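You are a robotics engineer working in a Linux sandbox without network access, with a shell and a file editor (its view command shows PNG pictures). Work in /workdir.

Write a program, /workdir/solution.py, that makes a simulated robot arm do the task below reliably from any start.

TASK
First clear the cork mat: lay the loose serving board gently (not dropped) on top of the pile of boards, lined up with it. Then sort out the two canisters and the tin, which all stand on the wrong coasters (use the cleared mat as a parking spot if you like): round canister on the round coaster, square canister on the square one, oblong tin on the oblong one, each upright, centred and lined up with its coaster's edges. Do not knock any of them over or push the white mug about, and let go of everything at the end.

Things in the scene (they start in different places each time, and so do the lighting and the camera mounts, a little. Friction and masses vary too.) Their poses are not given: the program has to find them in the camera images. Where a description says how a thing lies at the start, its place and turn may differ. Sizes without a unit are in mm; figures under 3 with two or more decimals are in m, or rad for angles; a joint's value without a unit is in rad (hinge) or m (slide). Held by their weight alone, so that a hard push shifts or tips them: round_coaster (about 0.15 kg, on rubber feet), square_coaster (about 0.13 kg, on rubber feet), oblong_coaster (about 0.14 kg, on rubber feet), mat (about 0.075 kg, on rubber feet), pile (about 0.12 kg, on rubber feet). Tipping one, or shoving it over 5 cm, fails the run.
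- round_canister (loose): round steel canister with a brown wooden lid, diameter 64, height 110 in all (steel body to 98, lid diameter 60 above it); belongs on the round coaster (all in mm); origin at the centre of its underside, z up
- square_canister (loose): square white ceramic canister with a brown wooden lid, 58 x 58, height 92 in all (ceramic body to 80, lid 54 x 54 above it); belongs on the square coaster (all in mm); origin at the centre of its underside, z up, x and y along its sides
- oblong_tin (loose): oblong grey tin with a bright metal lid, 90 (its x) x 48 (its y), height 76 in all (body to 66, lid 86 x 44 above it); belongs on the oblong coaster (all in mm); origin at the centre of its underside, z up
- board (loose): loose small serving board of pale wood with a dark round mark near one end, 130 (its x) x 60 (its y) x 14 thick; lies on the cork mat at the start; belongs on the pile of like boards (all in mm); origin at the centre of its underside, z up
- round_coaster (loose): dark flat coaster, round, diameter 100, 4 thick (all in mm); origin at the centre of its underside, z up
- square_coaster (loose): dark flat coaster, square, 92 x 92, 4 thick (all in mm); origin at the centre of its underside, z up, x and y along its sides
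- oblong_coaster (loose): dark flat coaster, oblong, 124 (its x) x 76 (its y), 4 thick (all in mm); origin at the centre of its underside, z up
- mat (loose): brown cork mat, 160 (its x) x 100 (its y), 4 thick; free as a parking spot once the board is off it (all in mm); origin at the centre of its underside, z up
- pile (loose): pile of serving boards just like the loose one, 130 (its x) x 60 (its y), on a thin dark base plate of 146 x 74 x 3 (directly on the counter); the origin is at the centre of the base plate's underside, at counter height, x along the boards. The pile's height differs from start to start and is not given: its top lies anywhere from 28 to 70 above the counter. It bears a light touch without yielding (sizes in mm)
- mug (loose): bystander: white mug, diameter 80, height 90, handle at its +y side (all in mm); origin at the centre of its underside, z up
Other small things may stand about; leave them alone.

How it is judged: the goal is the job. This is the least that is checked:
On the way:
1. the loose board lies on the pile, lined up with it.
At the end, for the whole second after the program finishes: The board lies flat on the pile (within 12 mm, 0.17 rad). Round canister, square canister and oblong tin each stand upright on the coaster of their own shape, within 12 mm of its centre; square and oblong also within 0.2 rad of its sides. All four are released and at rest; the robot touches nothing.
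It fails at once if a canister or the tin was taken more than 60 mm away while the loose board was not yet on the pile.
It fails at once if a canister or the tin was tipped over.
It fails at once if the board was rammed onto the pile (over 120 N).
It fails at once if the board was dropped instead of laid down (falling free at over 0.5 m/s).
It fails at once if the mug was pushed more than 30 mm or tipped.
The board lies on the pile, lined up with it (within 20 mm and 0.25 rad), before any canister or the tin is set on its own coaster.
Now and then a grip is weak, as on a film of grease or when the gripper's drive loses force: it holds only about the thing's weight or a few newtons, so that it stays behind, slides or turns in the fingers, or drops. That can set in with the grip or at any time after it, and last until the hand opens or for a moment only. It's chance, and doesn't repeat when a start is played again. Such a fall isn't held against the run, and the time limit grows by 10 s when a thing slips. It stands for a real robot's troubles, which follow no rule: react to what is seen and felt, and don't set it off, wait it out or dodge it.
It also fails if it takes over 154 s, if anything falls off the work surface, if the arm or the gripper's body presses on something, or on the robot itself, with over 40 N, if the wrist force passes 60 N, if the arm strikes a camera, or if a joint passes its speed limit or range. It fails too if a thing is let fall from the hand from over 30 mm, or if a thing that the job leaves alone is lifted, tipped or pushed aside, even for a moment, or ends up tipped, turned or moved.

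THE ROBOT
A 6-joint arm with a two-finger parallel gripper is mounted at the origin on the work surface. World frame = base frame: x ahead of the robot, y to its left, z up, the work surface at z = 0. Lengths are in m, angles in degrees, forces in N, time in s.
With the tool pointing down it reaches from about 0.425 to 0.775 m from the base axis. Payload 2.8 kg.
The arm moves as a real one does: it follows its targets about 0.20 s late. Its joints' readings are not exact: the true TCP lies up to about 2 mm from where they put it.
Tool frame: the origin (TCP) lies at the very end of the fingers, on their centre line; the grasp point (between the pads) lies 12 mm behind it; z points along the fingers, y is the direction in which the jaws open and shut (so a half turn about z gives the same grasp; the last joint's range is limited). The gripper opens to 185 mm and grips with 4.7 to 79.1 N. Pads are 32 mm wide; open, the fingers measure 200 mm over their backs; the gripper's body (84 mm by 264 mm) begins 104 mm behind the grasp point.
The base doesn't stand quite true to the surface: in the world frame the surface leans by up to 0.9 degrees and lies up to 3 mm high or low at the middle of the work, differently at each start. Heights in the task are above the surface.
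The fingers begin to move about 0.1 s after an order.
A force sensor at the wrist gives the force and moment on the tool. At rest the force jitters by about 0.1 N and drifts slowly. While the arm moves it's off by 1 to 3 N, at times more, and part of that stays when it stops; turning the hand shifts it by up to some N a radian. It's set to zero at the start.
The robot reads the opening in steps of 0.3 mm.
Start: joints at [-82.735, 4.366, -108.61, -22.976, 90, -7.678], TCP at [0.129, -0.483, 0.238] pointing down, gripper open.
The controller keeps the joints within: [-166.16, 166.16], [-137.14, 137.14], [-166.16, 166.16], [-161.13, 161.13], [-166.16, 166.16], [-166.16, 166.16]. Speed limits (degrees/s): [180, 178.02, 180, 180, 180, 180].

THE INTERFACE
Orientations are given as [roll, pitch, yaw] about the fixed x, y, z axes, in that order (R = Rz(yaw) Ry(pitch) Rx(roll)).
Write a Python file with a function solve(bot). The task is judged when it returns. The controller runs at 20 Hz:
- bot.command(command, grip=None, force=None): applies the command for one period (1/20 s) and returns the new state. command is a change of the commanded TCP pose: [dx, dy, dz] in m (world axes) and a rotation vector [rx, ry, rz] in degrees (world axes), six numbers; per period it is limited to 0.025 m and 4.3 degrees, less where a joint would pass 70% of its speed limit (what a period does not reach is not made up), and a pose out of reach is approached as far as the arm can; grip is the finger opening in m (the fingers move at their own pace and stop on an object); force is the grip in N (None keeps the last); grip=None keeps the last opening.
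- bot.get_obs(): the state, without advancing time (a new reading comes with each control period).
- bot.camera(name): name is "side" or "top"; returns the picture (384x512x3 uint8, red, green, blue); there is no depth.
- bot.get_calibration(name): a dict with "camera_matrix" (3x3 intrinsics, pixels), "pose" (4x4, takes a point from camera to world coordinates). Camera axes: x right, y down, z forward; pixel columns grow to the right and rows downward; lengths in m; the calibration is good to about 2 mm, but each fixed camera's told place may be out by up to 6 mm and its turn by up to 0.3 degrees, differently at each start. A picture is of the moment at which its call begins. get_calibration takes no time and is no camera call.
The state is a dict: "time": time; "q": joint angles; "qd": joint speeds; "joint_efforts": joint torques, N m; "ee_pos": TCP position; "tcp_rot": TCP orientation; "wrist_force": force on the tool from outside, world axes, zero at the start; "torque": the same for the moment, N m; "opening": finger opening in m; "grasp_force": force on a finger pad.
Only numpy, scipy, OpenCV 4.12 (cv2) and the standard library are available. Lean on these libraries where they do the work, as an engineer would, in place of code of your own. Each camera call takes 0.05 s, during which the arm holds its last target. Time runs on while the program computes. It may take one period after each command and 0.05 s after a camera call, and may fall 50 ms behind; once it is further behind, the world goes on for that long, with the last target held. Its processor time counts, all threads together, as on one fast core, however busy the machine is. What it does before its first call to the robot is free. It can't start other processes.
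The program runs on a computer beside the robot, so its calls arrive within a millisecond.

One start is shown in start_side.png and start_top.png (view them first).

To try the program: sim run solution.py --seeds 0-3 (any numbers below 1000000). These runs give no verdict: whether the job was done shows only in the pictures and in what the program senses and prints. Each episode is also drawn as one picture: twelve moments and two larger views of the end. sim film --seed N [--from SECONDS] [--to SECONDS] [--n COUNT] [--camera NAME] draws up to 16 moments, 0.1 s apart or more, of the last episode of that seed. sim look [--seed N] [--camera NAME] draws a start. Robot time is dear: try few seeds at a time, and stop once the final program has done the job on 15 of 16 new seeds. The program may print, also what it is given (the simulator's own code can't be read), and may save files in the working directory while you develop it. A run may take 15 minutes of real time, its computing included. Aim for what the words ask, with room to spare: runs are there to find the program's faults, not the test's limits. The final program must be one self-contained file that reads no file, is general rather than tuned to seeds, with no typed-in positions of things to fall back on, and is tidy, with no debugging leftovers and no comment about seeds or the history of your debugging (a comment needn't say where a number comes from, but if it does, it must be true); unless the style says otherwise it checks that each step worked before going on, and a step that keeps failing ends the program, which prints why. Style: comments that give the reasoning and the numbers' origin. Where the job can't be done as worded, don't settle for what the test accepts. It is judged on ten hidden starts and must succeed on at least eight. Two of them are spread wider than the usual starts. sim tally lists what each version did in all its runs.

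View /workdir/start_side.png

View /workdir/start_top.png

```bash
cd /workdir; ls -la; sim --help; sim run --help; sim look --help; sim film --help; nproc; python3 -V
```

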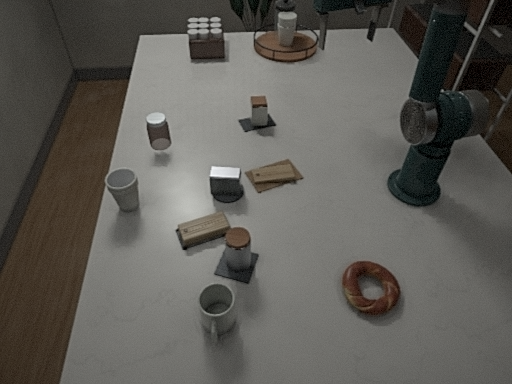

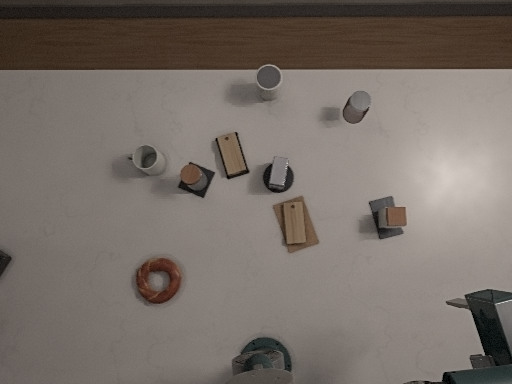

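```text
total 512
drwxr-xr-x  3 agent agent   4096 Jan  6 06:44 .
drwxr-xr-x 23 root  root    4096 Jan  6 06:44 ..
drwxr-xr-x  2 agent agent   4096 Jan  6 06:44 pics
-rw-r--r--  1 agent agent 281802 Jan  1  1970 start_side.png
-rw-r--r--  1 agent agent 225506 Jan  1  1970 start_top.png
usage: sim [-h] {run,look,film,tally} ...

positional arguments:
  {run,look,film,tally}

options:
  -h, --help            show this help message and exit
usage: sim run [-h] [--seeds SEEDS] [--film] program

positional arguments:
  program

options:
  -h, --help     show this help message and exit
  --seeds SEEDS
  --film
usage: sim look [-h] [--seed SEED] [--camera CAMERA]

options:
  -h, --help       show this help message and exit
  --seed SEED
  --camera CAMERA
usage: sim film [-h] [--seed SEED] [--from START] [--to STOP] [--n N]
                [--camera CAMERA]

options:
  -h, --help       show this help message and exit
  --seed SEED
  --from START
  --to STOP
  --n N
  --camera CAMERA
4
Python 3.13.15
```

```bash
cd /workdir; mkdir -p data; cat > grab.py <<'E'
import numpy as np, cv2, pickle, time, os
def solve(bot):
    o=bot.get_obs(); 
    d={'obs':o}
    for n in ('side','top'):
        d[n]=[bot.camera(n) for _ in range(4)]
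        d['cal_'+n]=bot.get_calibration(n)
    k=len(os.listdir('/workdir/data'))
    pickle.dump(d,open('/workdir/data/%d.pkl'%time.time_ns(),'wb'))
    print(o,d['cal_side'],d['cal_top'], [a for a in dir(bot) if a[0]!='_'])
E
time sim run grab.py --seeds 0-1; sim look --seed 2; ls pics data; sim tally
```

```text
seed 0: ran (1.7 s)
  peaks (forces smoothed over 0.04 s; joint_speed as a share of its limit): {'wrist_N': 0.15, 'joint_speed': 0.0}
  printed:
    {'time': 0.0, 'q': array([ -82.7360946 ,    4.39648267, -108.65659357,  -22.94520835,
             90.00025272,   -7.68052466]), 'qd': array([ 0.07494158, -0.04884332, -0.18603609, -0.08779843, -0.13160353,
           -0.0200221 ]), 'joint_efforts': array([-3.02986400e-02, -2.73613585e+01,  2.38310785e+01, -5.44624675e+00,
           -9.52349532e-03,  1.40433828e-02]), 'ee_pos': array([ 0.12887786, -0.48261962,  0.23773537]), 'tcp_rot': array([-1.79985333e+02,  1.06866394e-01, -7.50555565e+01]), 'wrist_force': array([0., 0., 0.]), 'torque': array([-5.37591137e-05, -7.56407904e-04,  4.57559008e-04]), 'grasp_force': 0.0, 'opening': 0.184704} {'camera_matrix': array([[388.39234223,   0.        , 254.12113002],
           [  0.        , 388.39234223, 190.7363464 ],
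           [  0.        ,   0.        ,   1.        ]]), 'pose': array([[-0.99573596,  0.05198404, -0.07620728,  0.60452332],
           [ 0.09067272,  0.70359297, -0.70479458,  0.78828647],
           [ 0.01698084, -0.70869923, -0.70530636,  0.84363526],
           [ 0.        ,  0.        ,  0.        ,  1.        ]])} {'camera_matrix': array([[368.9965678 ,   0.        , 263.21526824],
           [  0.        , 368.9965678 , 197.47233102],
           [  0.        ,   0.        ,   1.        ]]), 'pose': array([[-0.00729989, -0.98389978,  0.17857191,  0.31268322],
           [-0.99995181,  0.00835455,  0.00515485, -0.02363106],
           [-0.00656374, -0.17852567, -0.98391336,  1.16405626],
           [ 0.        ,  0.        ,  0.        ,  1.        ]])} ['PlanningError', 'camera', 'command', 'get_calibration', 'get_obs']
seed 1: ran (1.7 s)
  peaks (forces smoothed over 0.04 s; joint_speed as a share of its limit): {'wrist_N': 0.02, 'joint_speed': 0.0}
  printed:
    {'time': 0.0, 'q': array([ -82.73543559,    4.39818642, -108.65883773,  -22.94666954,
             90.00024144,   -7.67697895]), 'qd': array([-0.03541235,  0.038427  , -0.1443787 , -0.01282692,  0.18833803,
            0.14004054]), 'joint_efforts': array([  0.2941102 , -20.49720649,  18.1074417 ,  -5.4265929 ,
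             0.0529882 ,   0.03296786]), 'ee_pos': array([ 0.12888224, -0.48260936,  0.23770776]), 'tcp_rot': array([-1.79985019e+02,  1.09333239e-01, -7.50584426e+01]), 'wrist_force': array([0., 0., 0.]), 'torque': array([0.0087672 , 0.00584446, 0.00330358]), 'grasp_force': 0.0, 'opening': 0.184704} {'camera_matrix': array([[388.39234223,   0.        , 254.12113002],
           [  0.        , 388.39234223, 190.7363464 ],
           [  0.        ,   0.        ,   1.        ]]), 'pose': array([[-0.99212522,  0.09011397, -0.08698862,  0.6144044 ],
           [ 0.1252134 ,  0.6968234 , -0.70622855,  0.81032847],
           [-0.00302535, -0.71155929, -0.70261954,  0.84669762],
           [ 0.        ,  0.        ,  0.        ,  1.        ]])} {'camera_matrix': array([[368.9965678 ,   0.        , 263.21526824],
           [  0.        , 368.9965678 , 197.47233102],
           [  0.        ,   0.        ,   1.        ]]), 'pose': array([[-1.98872439e-02, -9.84391647e-01,  1.74864469e-01,
             3.09584404e-01],
           [-9.99796401e-01,  2.01777832e-02, -1.16396721e-04,
            -2.36616563e-03],
           [-3.41379740e-03, -1.74831182e-01, -9.84592506e-01,
             1.18493730e+00],
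           [ 0.00000000e+00,  0.00000000e+00,  0.00000000e+00,
             1.00000000e+00]])} ['PlanningError', 'camera', 'command', 'get_calibration', 'get_obs']
2 run
picture: /workdir/pics/look_1.png
data:
1799217909647102008.pkl
1799217909776539172.pkl

pics:
look_1.png
version 1, grab.py: 2 runs, on seeds 0-1; peak wrist force 0 N, highest fall 0 mm, largest shift of a thing to be left alone 0 mm
The program as it stands hasn't run.

real	0m8.372s
user	0m0.054s
sys	0m0.017s
```

```bash
cd /workdir; sed -i "s/^    print.*//" grab.py; sim run grab.py --seeds 2-11 | grep seed; cat > show.py <<'E'
import pickle,glob,cv2,numpy as np
fs=sorted(glob.glob('data/*.pkl'))
D=[pickle.load(open(f,'rb')) for f in fs]
for n in('top','side'):
    ims=[np.mean(d[n],0).astype(np.uint8)[...,::-1] for d in D]
    cv2.imwrite(f'pics/all_{n}.png',np.vstack([np.hstack(ims[i:i+3]) for i in range(0,12,3)]))
d=D[0]
print(np.std(np.array(d['top'],float),0,ddof=1).mean(),np.std(np.array(d['side'],float),0,ddof=1).mean())
a=np.mean(d['top'],0).astype(np.uint8)[100:280,110:430,::-1]
b=np.mean(d['side'],0).astype(np.uint8)[80:320,60:380,::-1]
cv2.imwrite('pics/z.png',cv2.resize(np.vstack([a,b]),None,fx=4,fy=4,interpolation=cv2.INTER_CUBIC))
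E
python3 show.py
```

View /workdir/pics/all_top.png

View /workdir/pics/all_side.png

View /workdir/pics/z.png

```text
seed 2: ran (1.7 s)
seed 3: ran (1.7 s)
seed 4: ran (1.7 s)
seed 5: ran (1.7 s)
seed 6: ran (1.7 s)
seed 7: ran (1.7 s)
seed 8: ran (1.7 s)
seed 9: ran (1.7 s)
seed 10: ran (1.7 s)
seed 11: ran (1.7 s)
1.316319503364678 2.351718677840654
```

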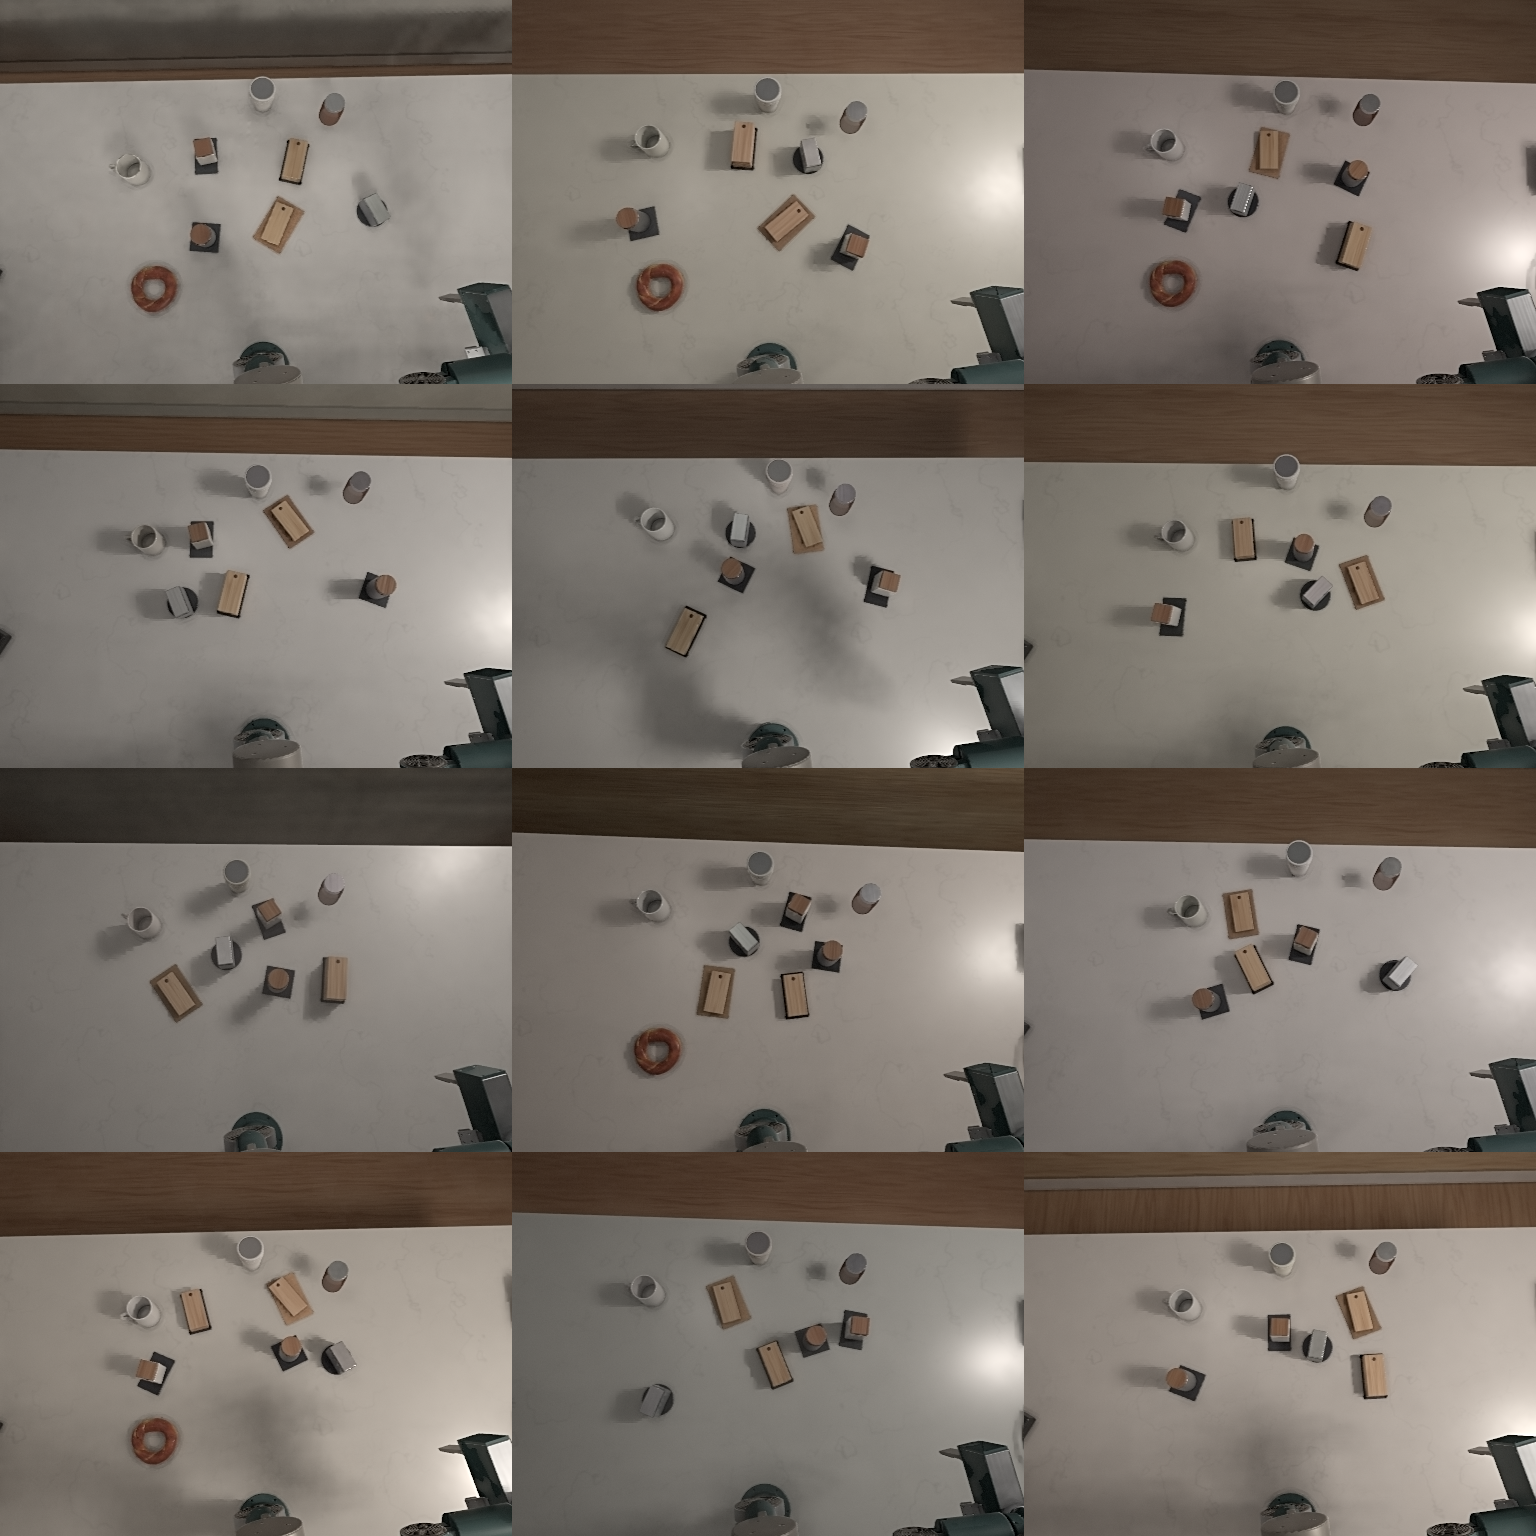

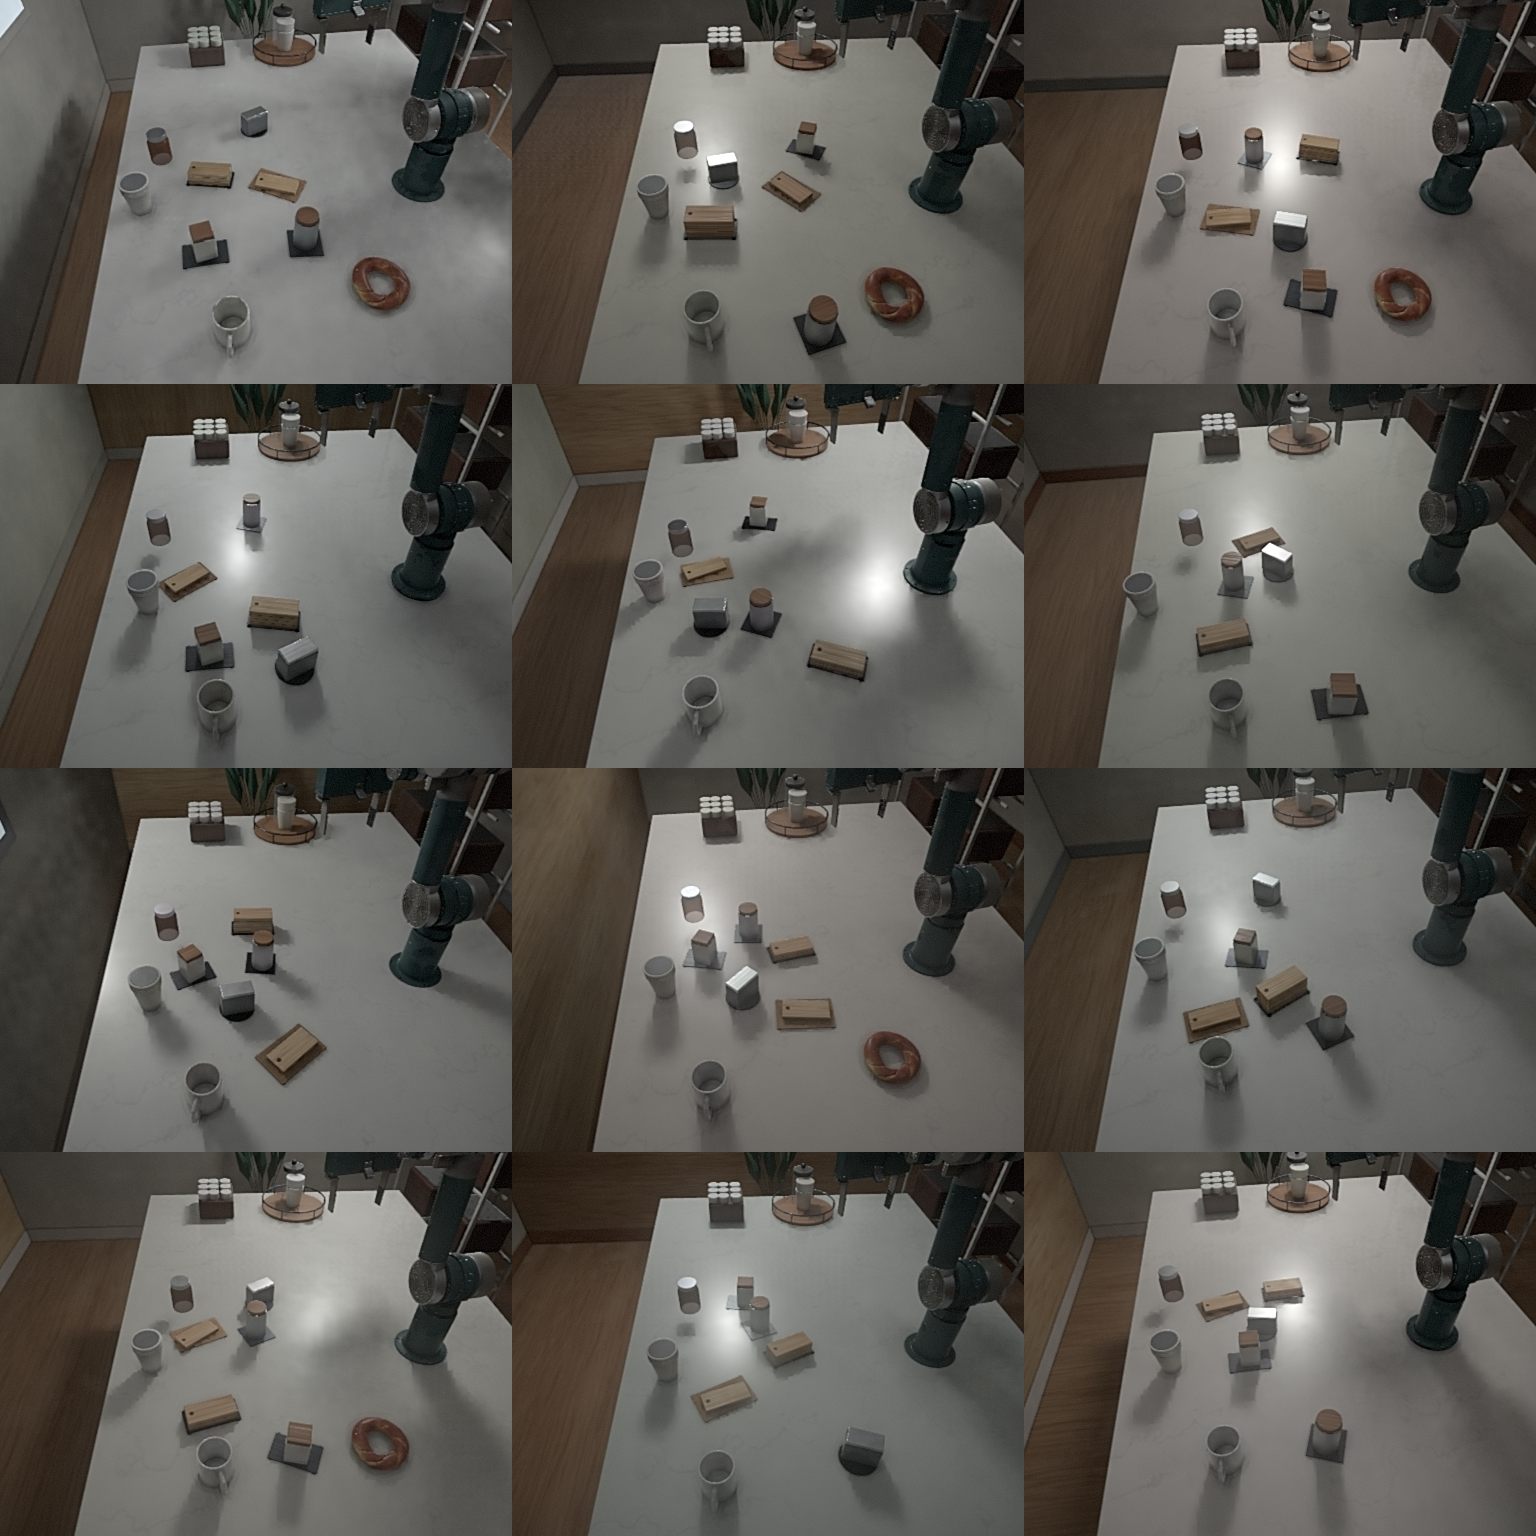

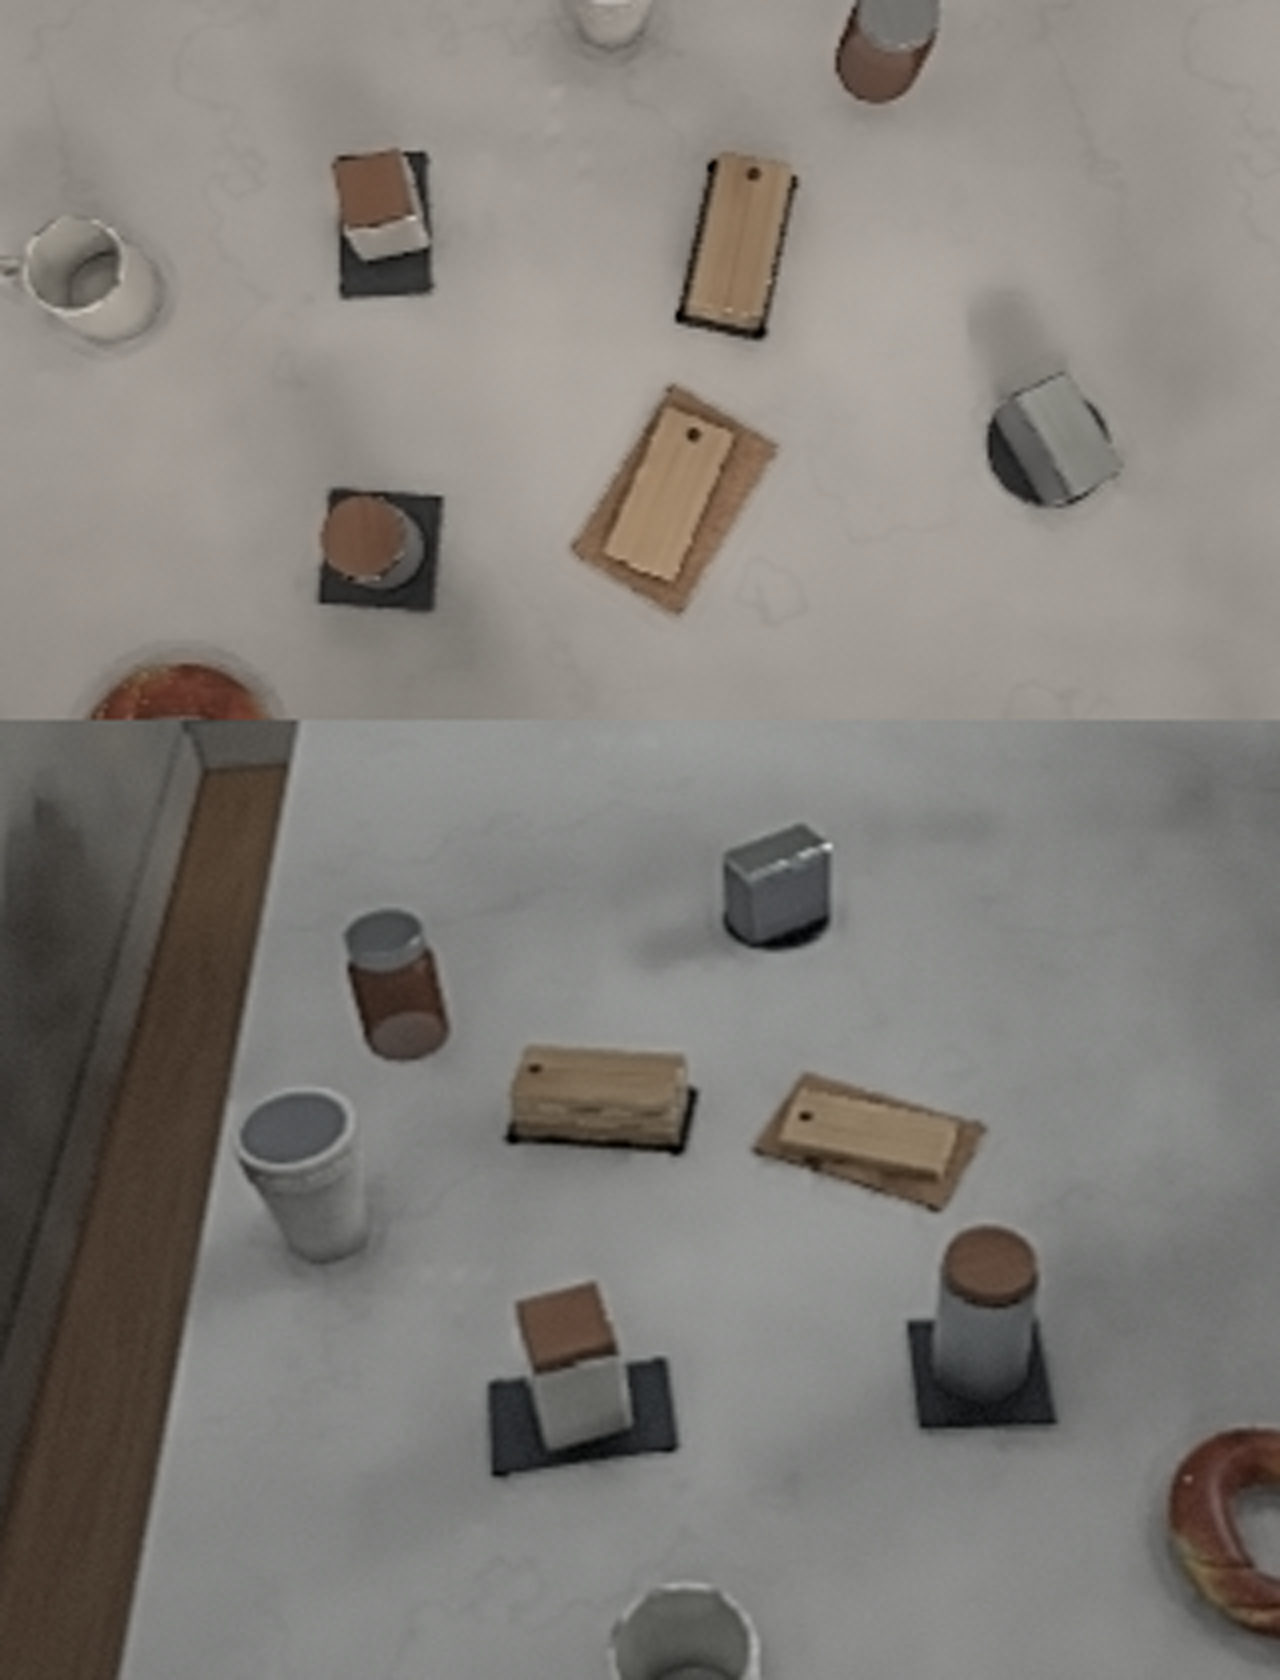

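```bash
cd /workdir; cat > probe.py <<'E'
import numpy as np, cv2, pickle
from scipy.spatial.transform import Rotation as Rot
def solve(bot):
    o=bot.get_obs(); P=o['ee_pos'].copy(); R=Rot.from_euler('xyz',o['tcp_rot'],degrees=True)
    log=[]; shots=[]
    def step(p,r,**k):
        nonlocal P,R
        o=bot.command(np.r_[p-P,(r*R.inv()).as_rotvec(degrees=True)],**k); P=p.copy();R=r
        log.append((P.copy(),o)); return o
    def go(p,e,T,**k):
        p=np.array(p,float);p0=P.copy();r0=R; rv=(Rot.from_euler('xyz',e,degrees=True)*r0.inv()).as_rotvec()
        n=int(T*20)
        for i in range(1,n+1):
            s=i/n; s=s*s*(3-2*s); step(p0+s*(p-p0),Rot.from_rotvec(rv*s)*r0,**k)
        for i in range(12): o=step(P,R)
        print(np.round(p,3),np.round((o['ee_pos']-P)*1e3,2),o['tcp_rot'].round(2),o['q'].round(1),o['wrist_force'].round(2),o['opening'])
    def shot(): shots.append((bot.get_obs(),bot.camera('top'),bot.camera('side')))
    shot()
    go([.45,-.3,.2],[180,0,-35],2);shot()
    go([.55,0,.2],[180,0,0],2);shot()
    go([.55,0,.2],[180,0,90],2);shot()
    go([.6,0,.2],[180,-35,0],2.5);shot()
    go([.6,0,.2],[180,-35,0],.5,grip=0.0,force=20);go([.6,0,.2],[180,-35,0],.5);shot()
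    go([.5,.3,.2],[180,0,30],2.5,grip=.1);shot()
    go([.36,0,.2],[180,0,0],2);shot()
    go([.35,-.35,.2],[180,0,-45],2);
    go([.35,-.35,.02],[180,0,-45],1.5);shot()
    f0=bot.get_obs()['wrist_force']
    for i in range(100):
        o=step(P+[0,0,-.0005],R)
        if o['wrist_force'][2]-f0[2]>3:break
    for i in range(10): o=step(P,R)
    for p,o in log[-22:]: print(round(p[2]*1e3,2),round(o['ee_pos'][2]*1e3,2),o['wrist_force'].round(2))
    go([.35,-.35,.1],[180,0,-45],1)
    pickle.dump((log,shots,bot.get_calibration('top'),bot.get_calibration('side')),open('probe.pkl','wb'))
E
sim run probe.py --seeds 3; python3 -c "
import pickle,cv2,numpy as np
l,s,_,_=pickle.load(open('probe.pkl','rb'))
for k,n in((1,'t'),(2,'s')):
  im=[x[k][...,::-1] for x in s]
  cv2.imwrite(f'pics/p{n}.png',np.vstack([np.hstack(im[i:i+3]) for i in (0,3,6)]))
"
```

View /workdir/pics/pt.png

View /workdir/pics/ps.png

```text
seed 3: ran (30.6 s)
  peaks (forces smoothed over 0.04 s; joint_speed as a share of its limit): {'wrist_N': 59.22, 'joint_speed': 0.37}
  printed:
    [ 0.45 -0.3   0.2 ] [-0.18 -0.65  0.84] [ 1.7999e+02 -1.1000e-01 -3.5050e+01] [ -40.9   13.2 -106.6  -29.9   90.    -5.8] [-0.93  0.28 -0.43] 0.184704
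    [0.55 0.   0.2 ] [ 0.01 -0.75  0.82] [ 1.7998e+02 -1.2000e-01 -3.0000e-02] [  -7.1   14.5 -104.8  -29.4   90.    -7. ] [-1.29  0.04 -0.2 ] 0.184704
    [0.55 0.   0.2 ] [ 0.03 -0.05  0.81] [ 1.7998e+02 -9.0000e-02  9.0040e+01] [  -7.    14.5 -104.7  -29.2   90.1  -97.1] [-1.63 -1.45 -0.33] 0.184704
    [0.6 0.  0.2] [ 0.11 -0.51  1.  ] [179.99 -35.13   0.  ] [  -8.8   30.8 -133.9 -109.5   95.1   -7.2] [-1.31 -0.07 -0.73] 0.184704
    [0.6 0.  0.2] [ 0.03 -0.47  0.78] [179.98 -35.11   0.  ] [  -8.8   30.8 -133.9 -109.5   95.    -7.2] [-1.34 -0.   -0.54] 0.0056159999999999995
    [0.6 0.  0.2] [ 0.03 -0.47  0.8 ] [179.98 -35.11   0.  ] [  -8.8   30.8 -133.9 -109.5   95.    -7.2] [-1.34  0.09 -0.68] 0.000312
    [0.5 0.3 0.2] [ 0.02 -0.77  0.74] [ 1.7997e+02 -1.0000e-01  2.9990e+01] [ 24.3  19.2 -98.2 -27.4  90.   -5.7] [-1.69 -0.36 -0.48] 0.100152
    [0.36 0.   0.2 ] [ 0.14 -0.26  0.77] [ 1.8e+02 -1.1e-01  2.0e-02] [ -10.7  -16.4 -135.   -28.7   90.   -10.8] [-1.33 -0.07 -0.07] 0.100152
    [ 0.35 -0.35  0.2 ] [ 0.22 -0.24  0.91] [ 1.800e+02 -1.300e-01 -4.497e+01] [ -52.8    6.5 -115.   -31.7   90.    -7.8] [-0.54  0.43 -0.28] 0.100152
    [ 0.35 -0.35  0.02] [ 0.23 -0.64  1.13] [ 1.800e+02 -1.500e-01 -4.501e+01] [ -52.8   33.6 -130.4  -74.1   90.    -7.8] [-0.59  0.41 -0.02] 0.100152
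    -2.5 0.18 [-0.56  0.21 -0.21]
    -3.0 -0.3 [-0.53  0.41 -0.01]
    -3.5 -0.84 [-0.32  0.26 -0.1 ]
    -4.0 -1.33 [-0.26  0.24 -0.11]
    -4.5 -1.83 [-0.32  0.3  -0.21]
    -5.0 -2.33 [-0.51  0.22 -0.18]
    -5.5 -2.82 [-0.28  0.29 -0.2 ]
    -6.0 -3.36 [-0.25  0.13 -0.15]
    -6.5 -3.82 [-0.26  0.27 -0.05]
    -7.0 -4.34 [-0.39  0.35 -0.27]
    -7.5 -4.83 [-0.43  0.19 -0.23]
    -8.0 -5.12 [-12.09   9.35  21.47]
    -8.0 -5.18 [-16.48  13.17  30.94]
    -8.0 -5.19 [-19.92  15.7   37.24]
    -8.0 -5.23 [-22.88  18.35  43.63]
    -8.0 -5.23 [-24.    19.32  45.67]
    -8.0 -5.21 [-25.06  20.04  47.24]
    -8.0 -5.19 [-25.47  20.53  48.06]
    -8.0 -5.23 [-25.31  20.36  47.69]
    -8.0 -5.21 [-25.88  20.77  48.97]
    -8.0 -5.19 [-25.92  20.64  48.87]
    -8.0 -5.22 [-25.9   20.81  49.03]
    [ 0.35 -0.35  0.1 ] [-0.21 -0.28  0.2 ] [ 1.7998e+02 -5.0000e-02 -4.5040e+01] [ -52.8   19.1 -126.   -55.2   90.    -7.7] [-0.49  0.36 -0.02] 0.100152
seed 3 drawn, picture: /workdir/pics/film_13_3.png
1 run
```

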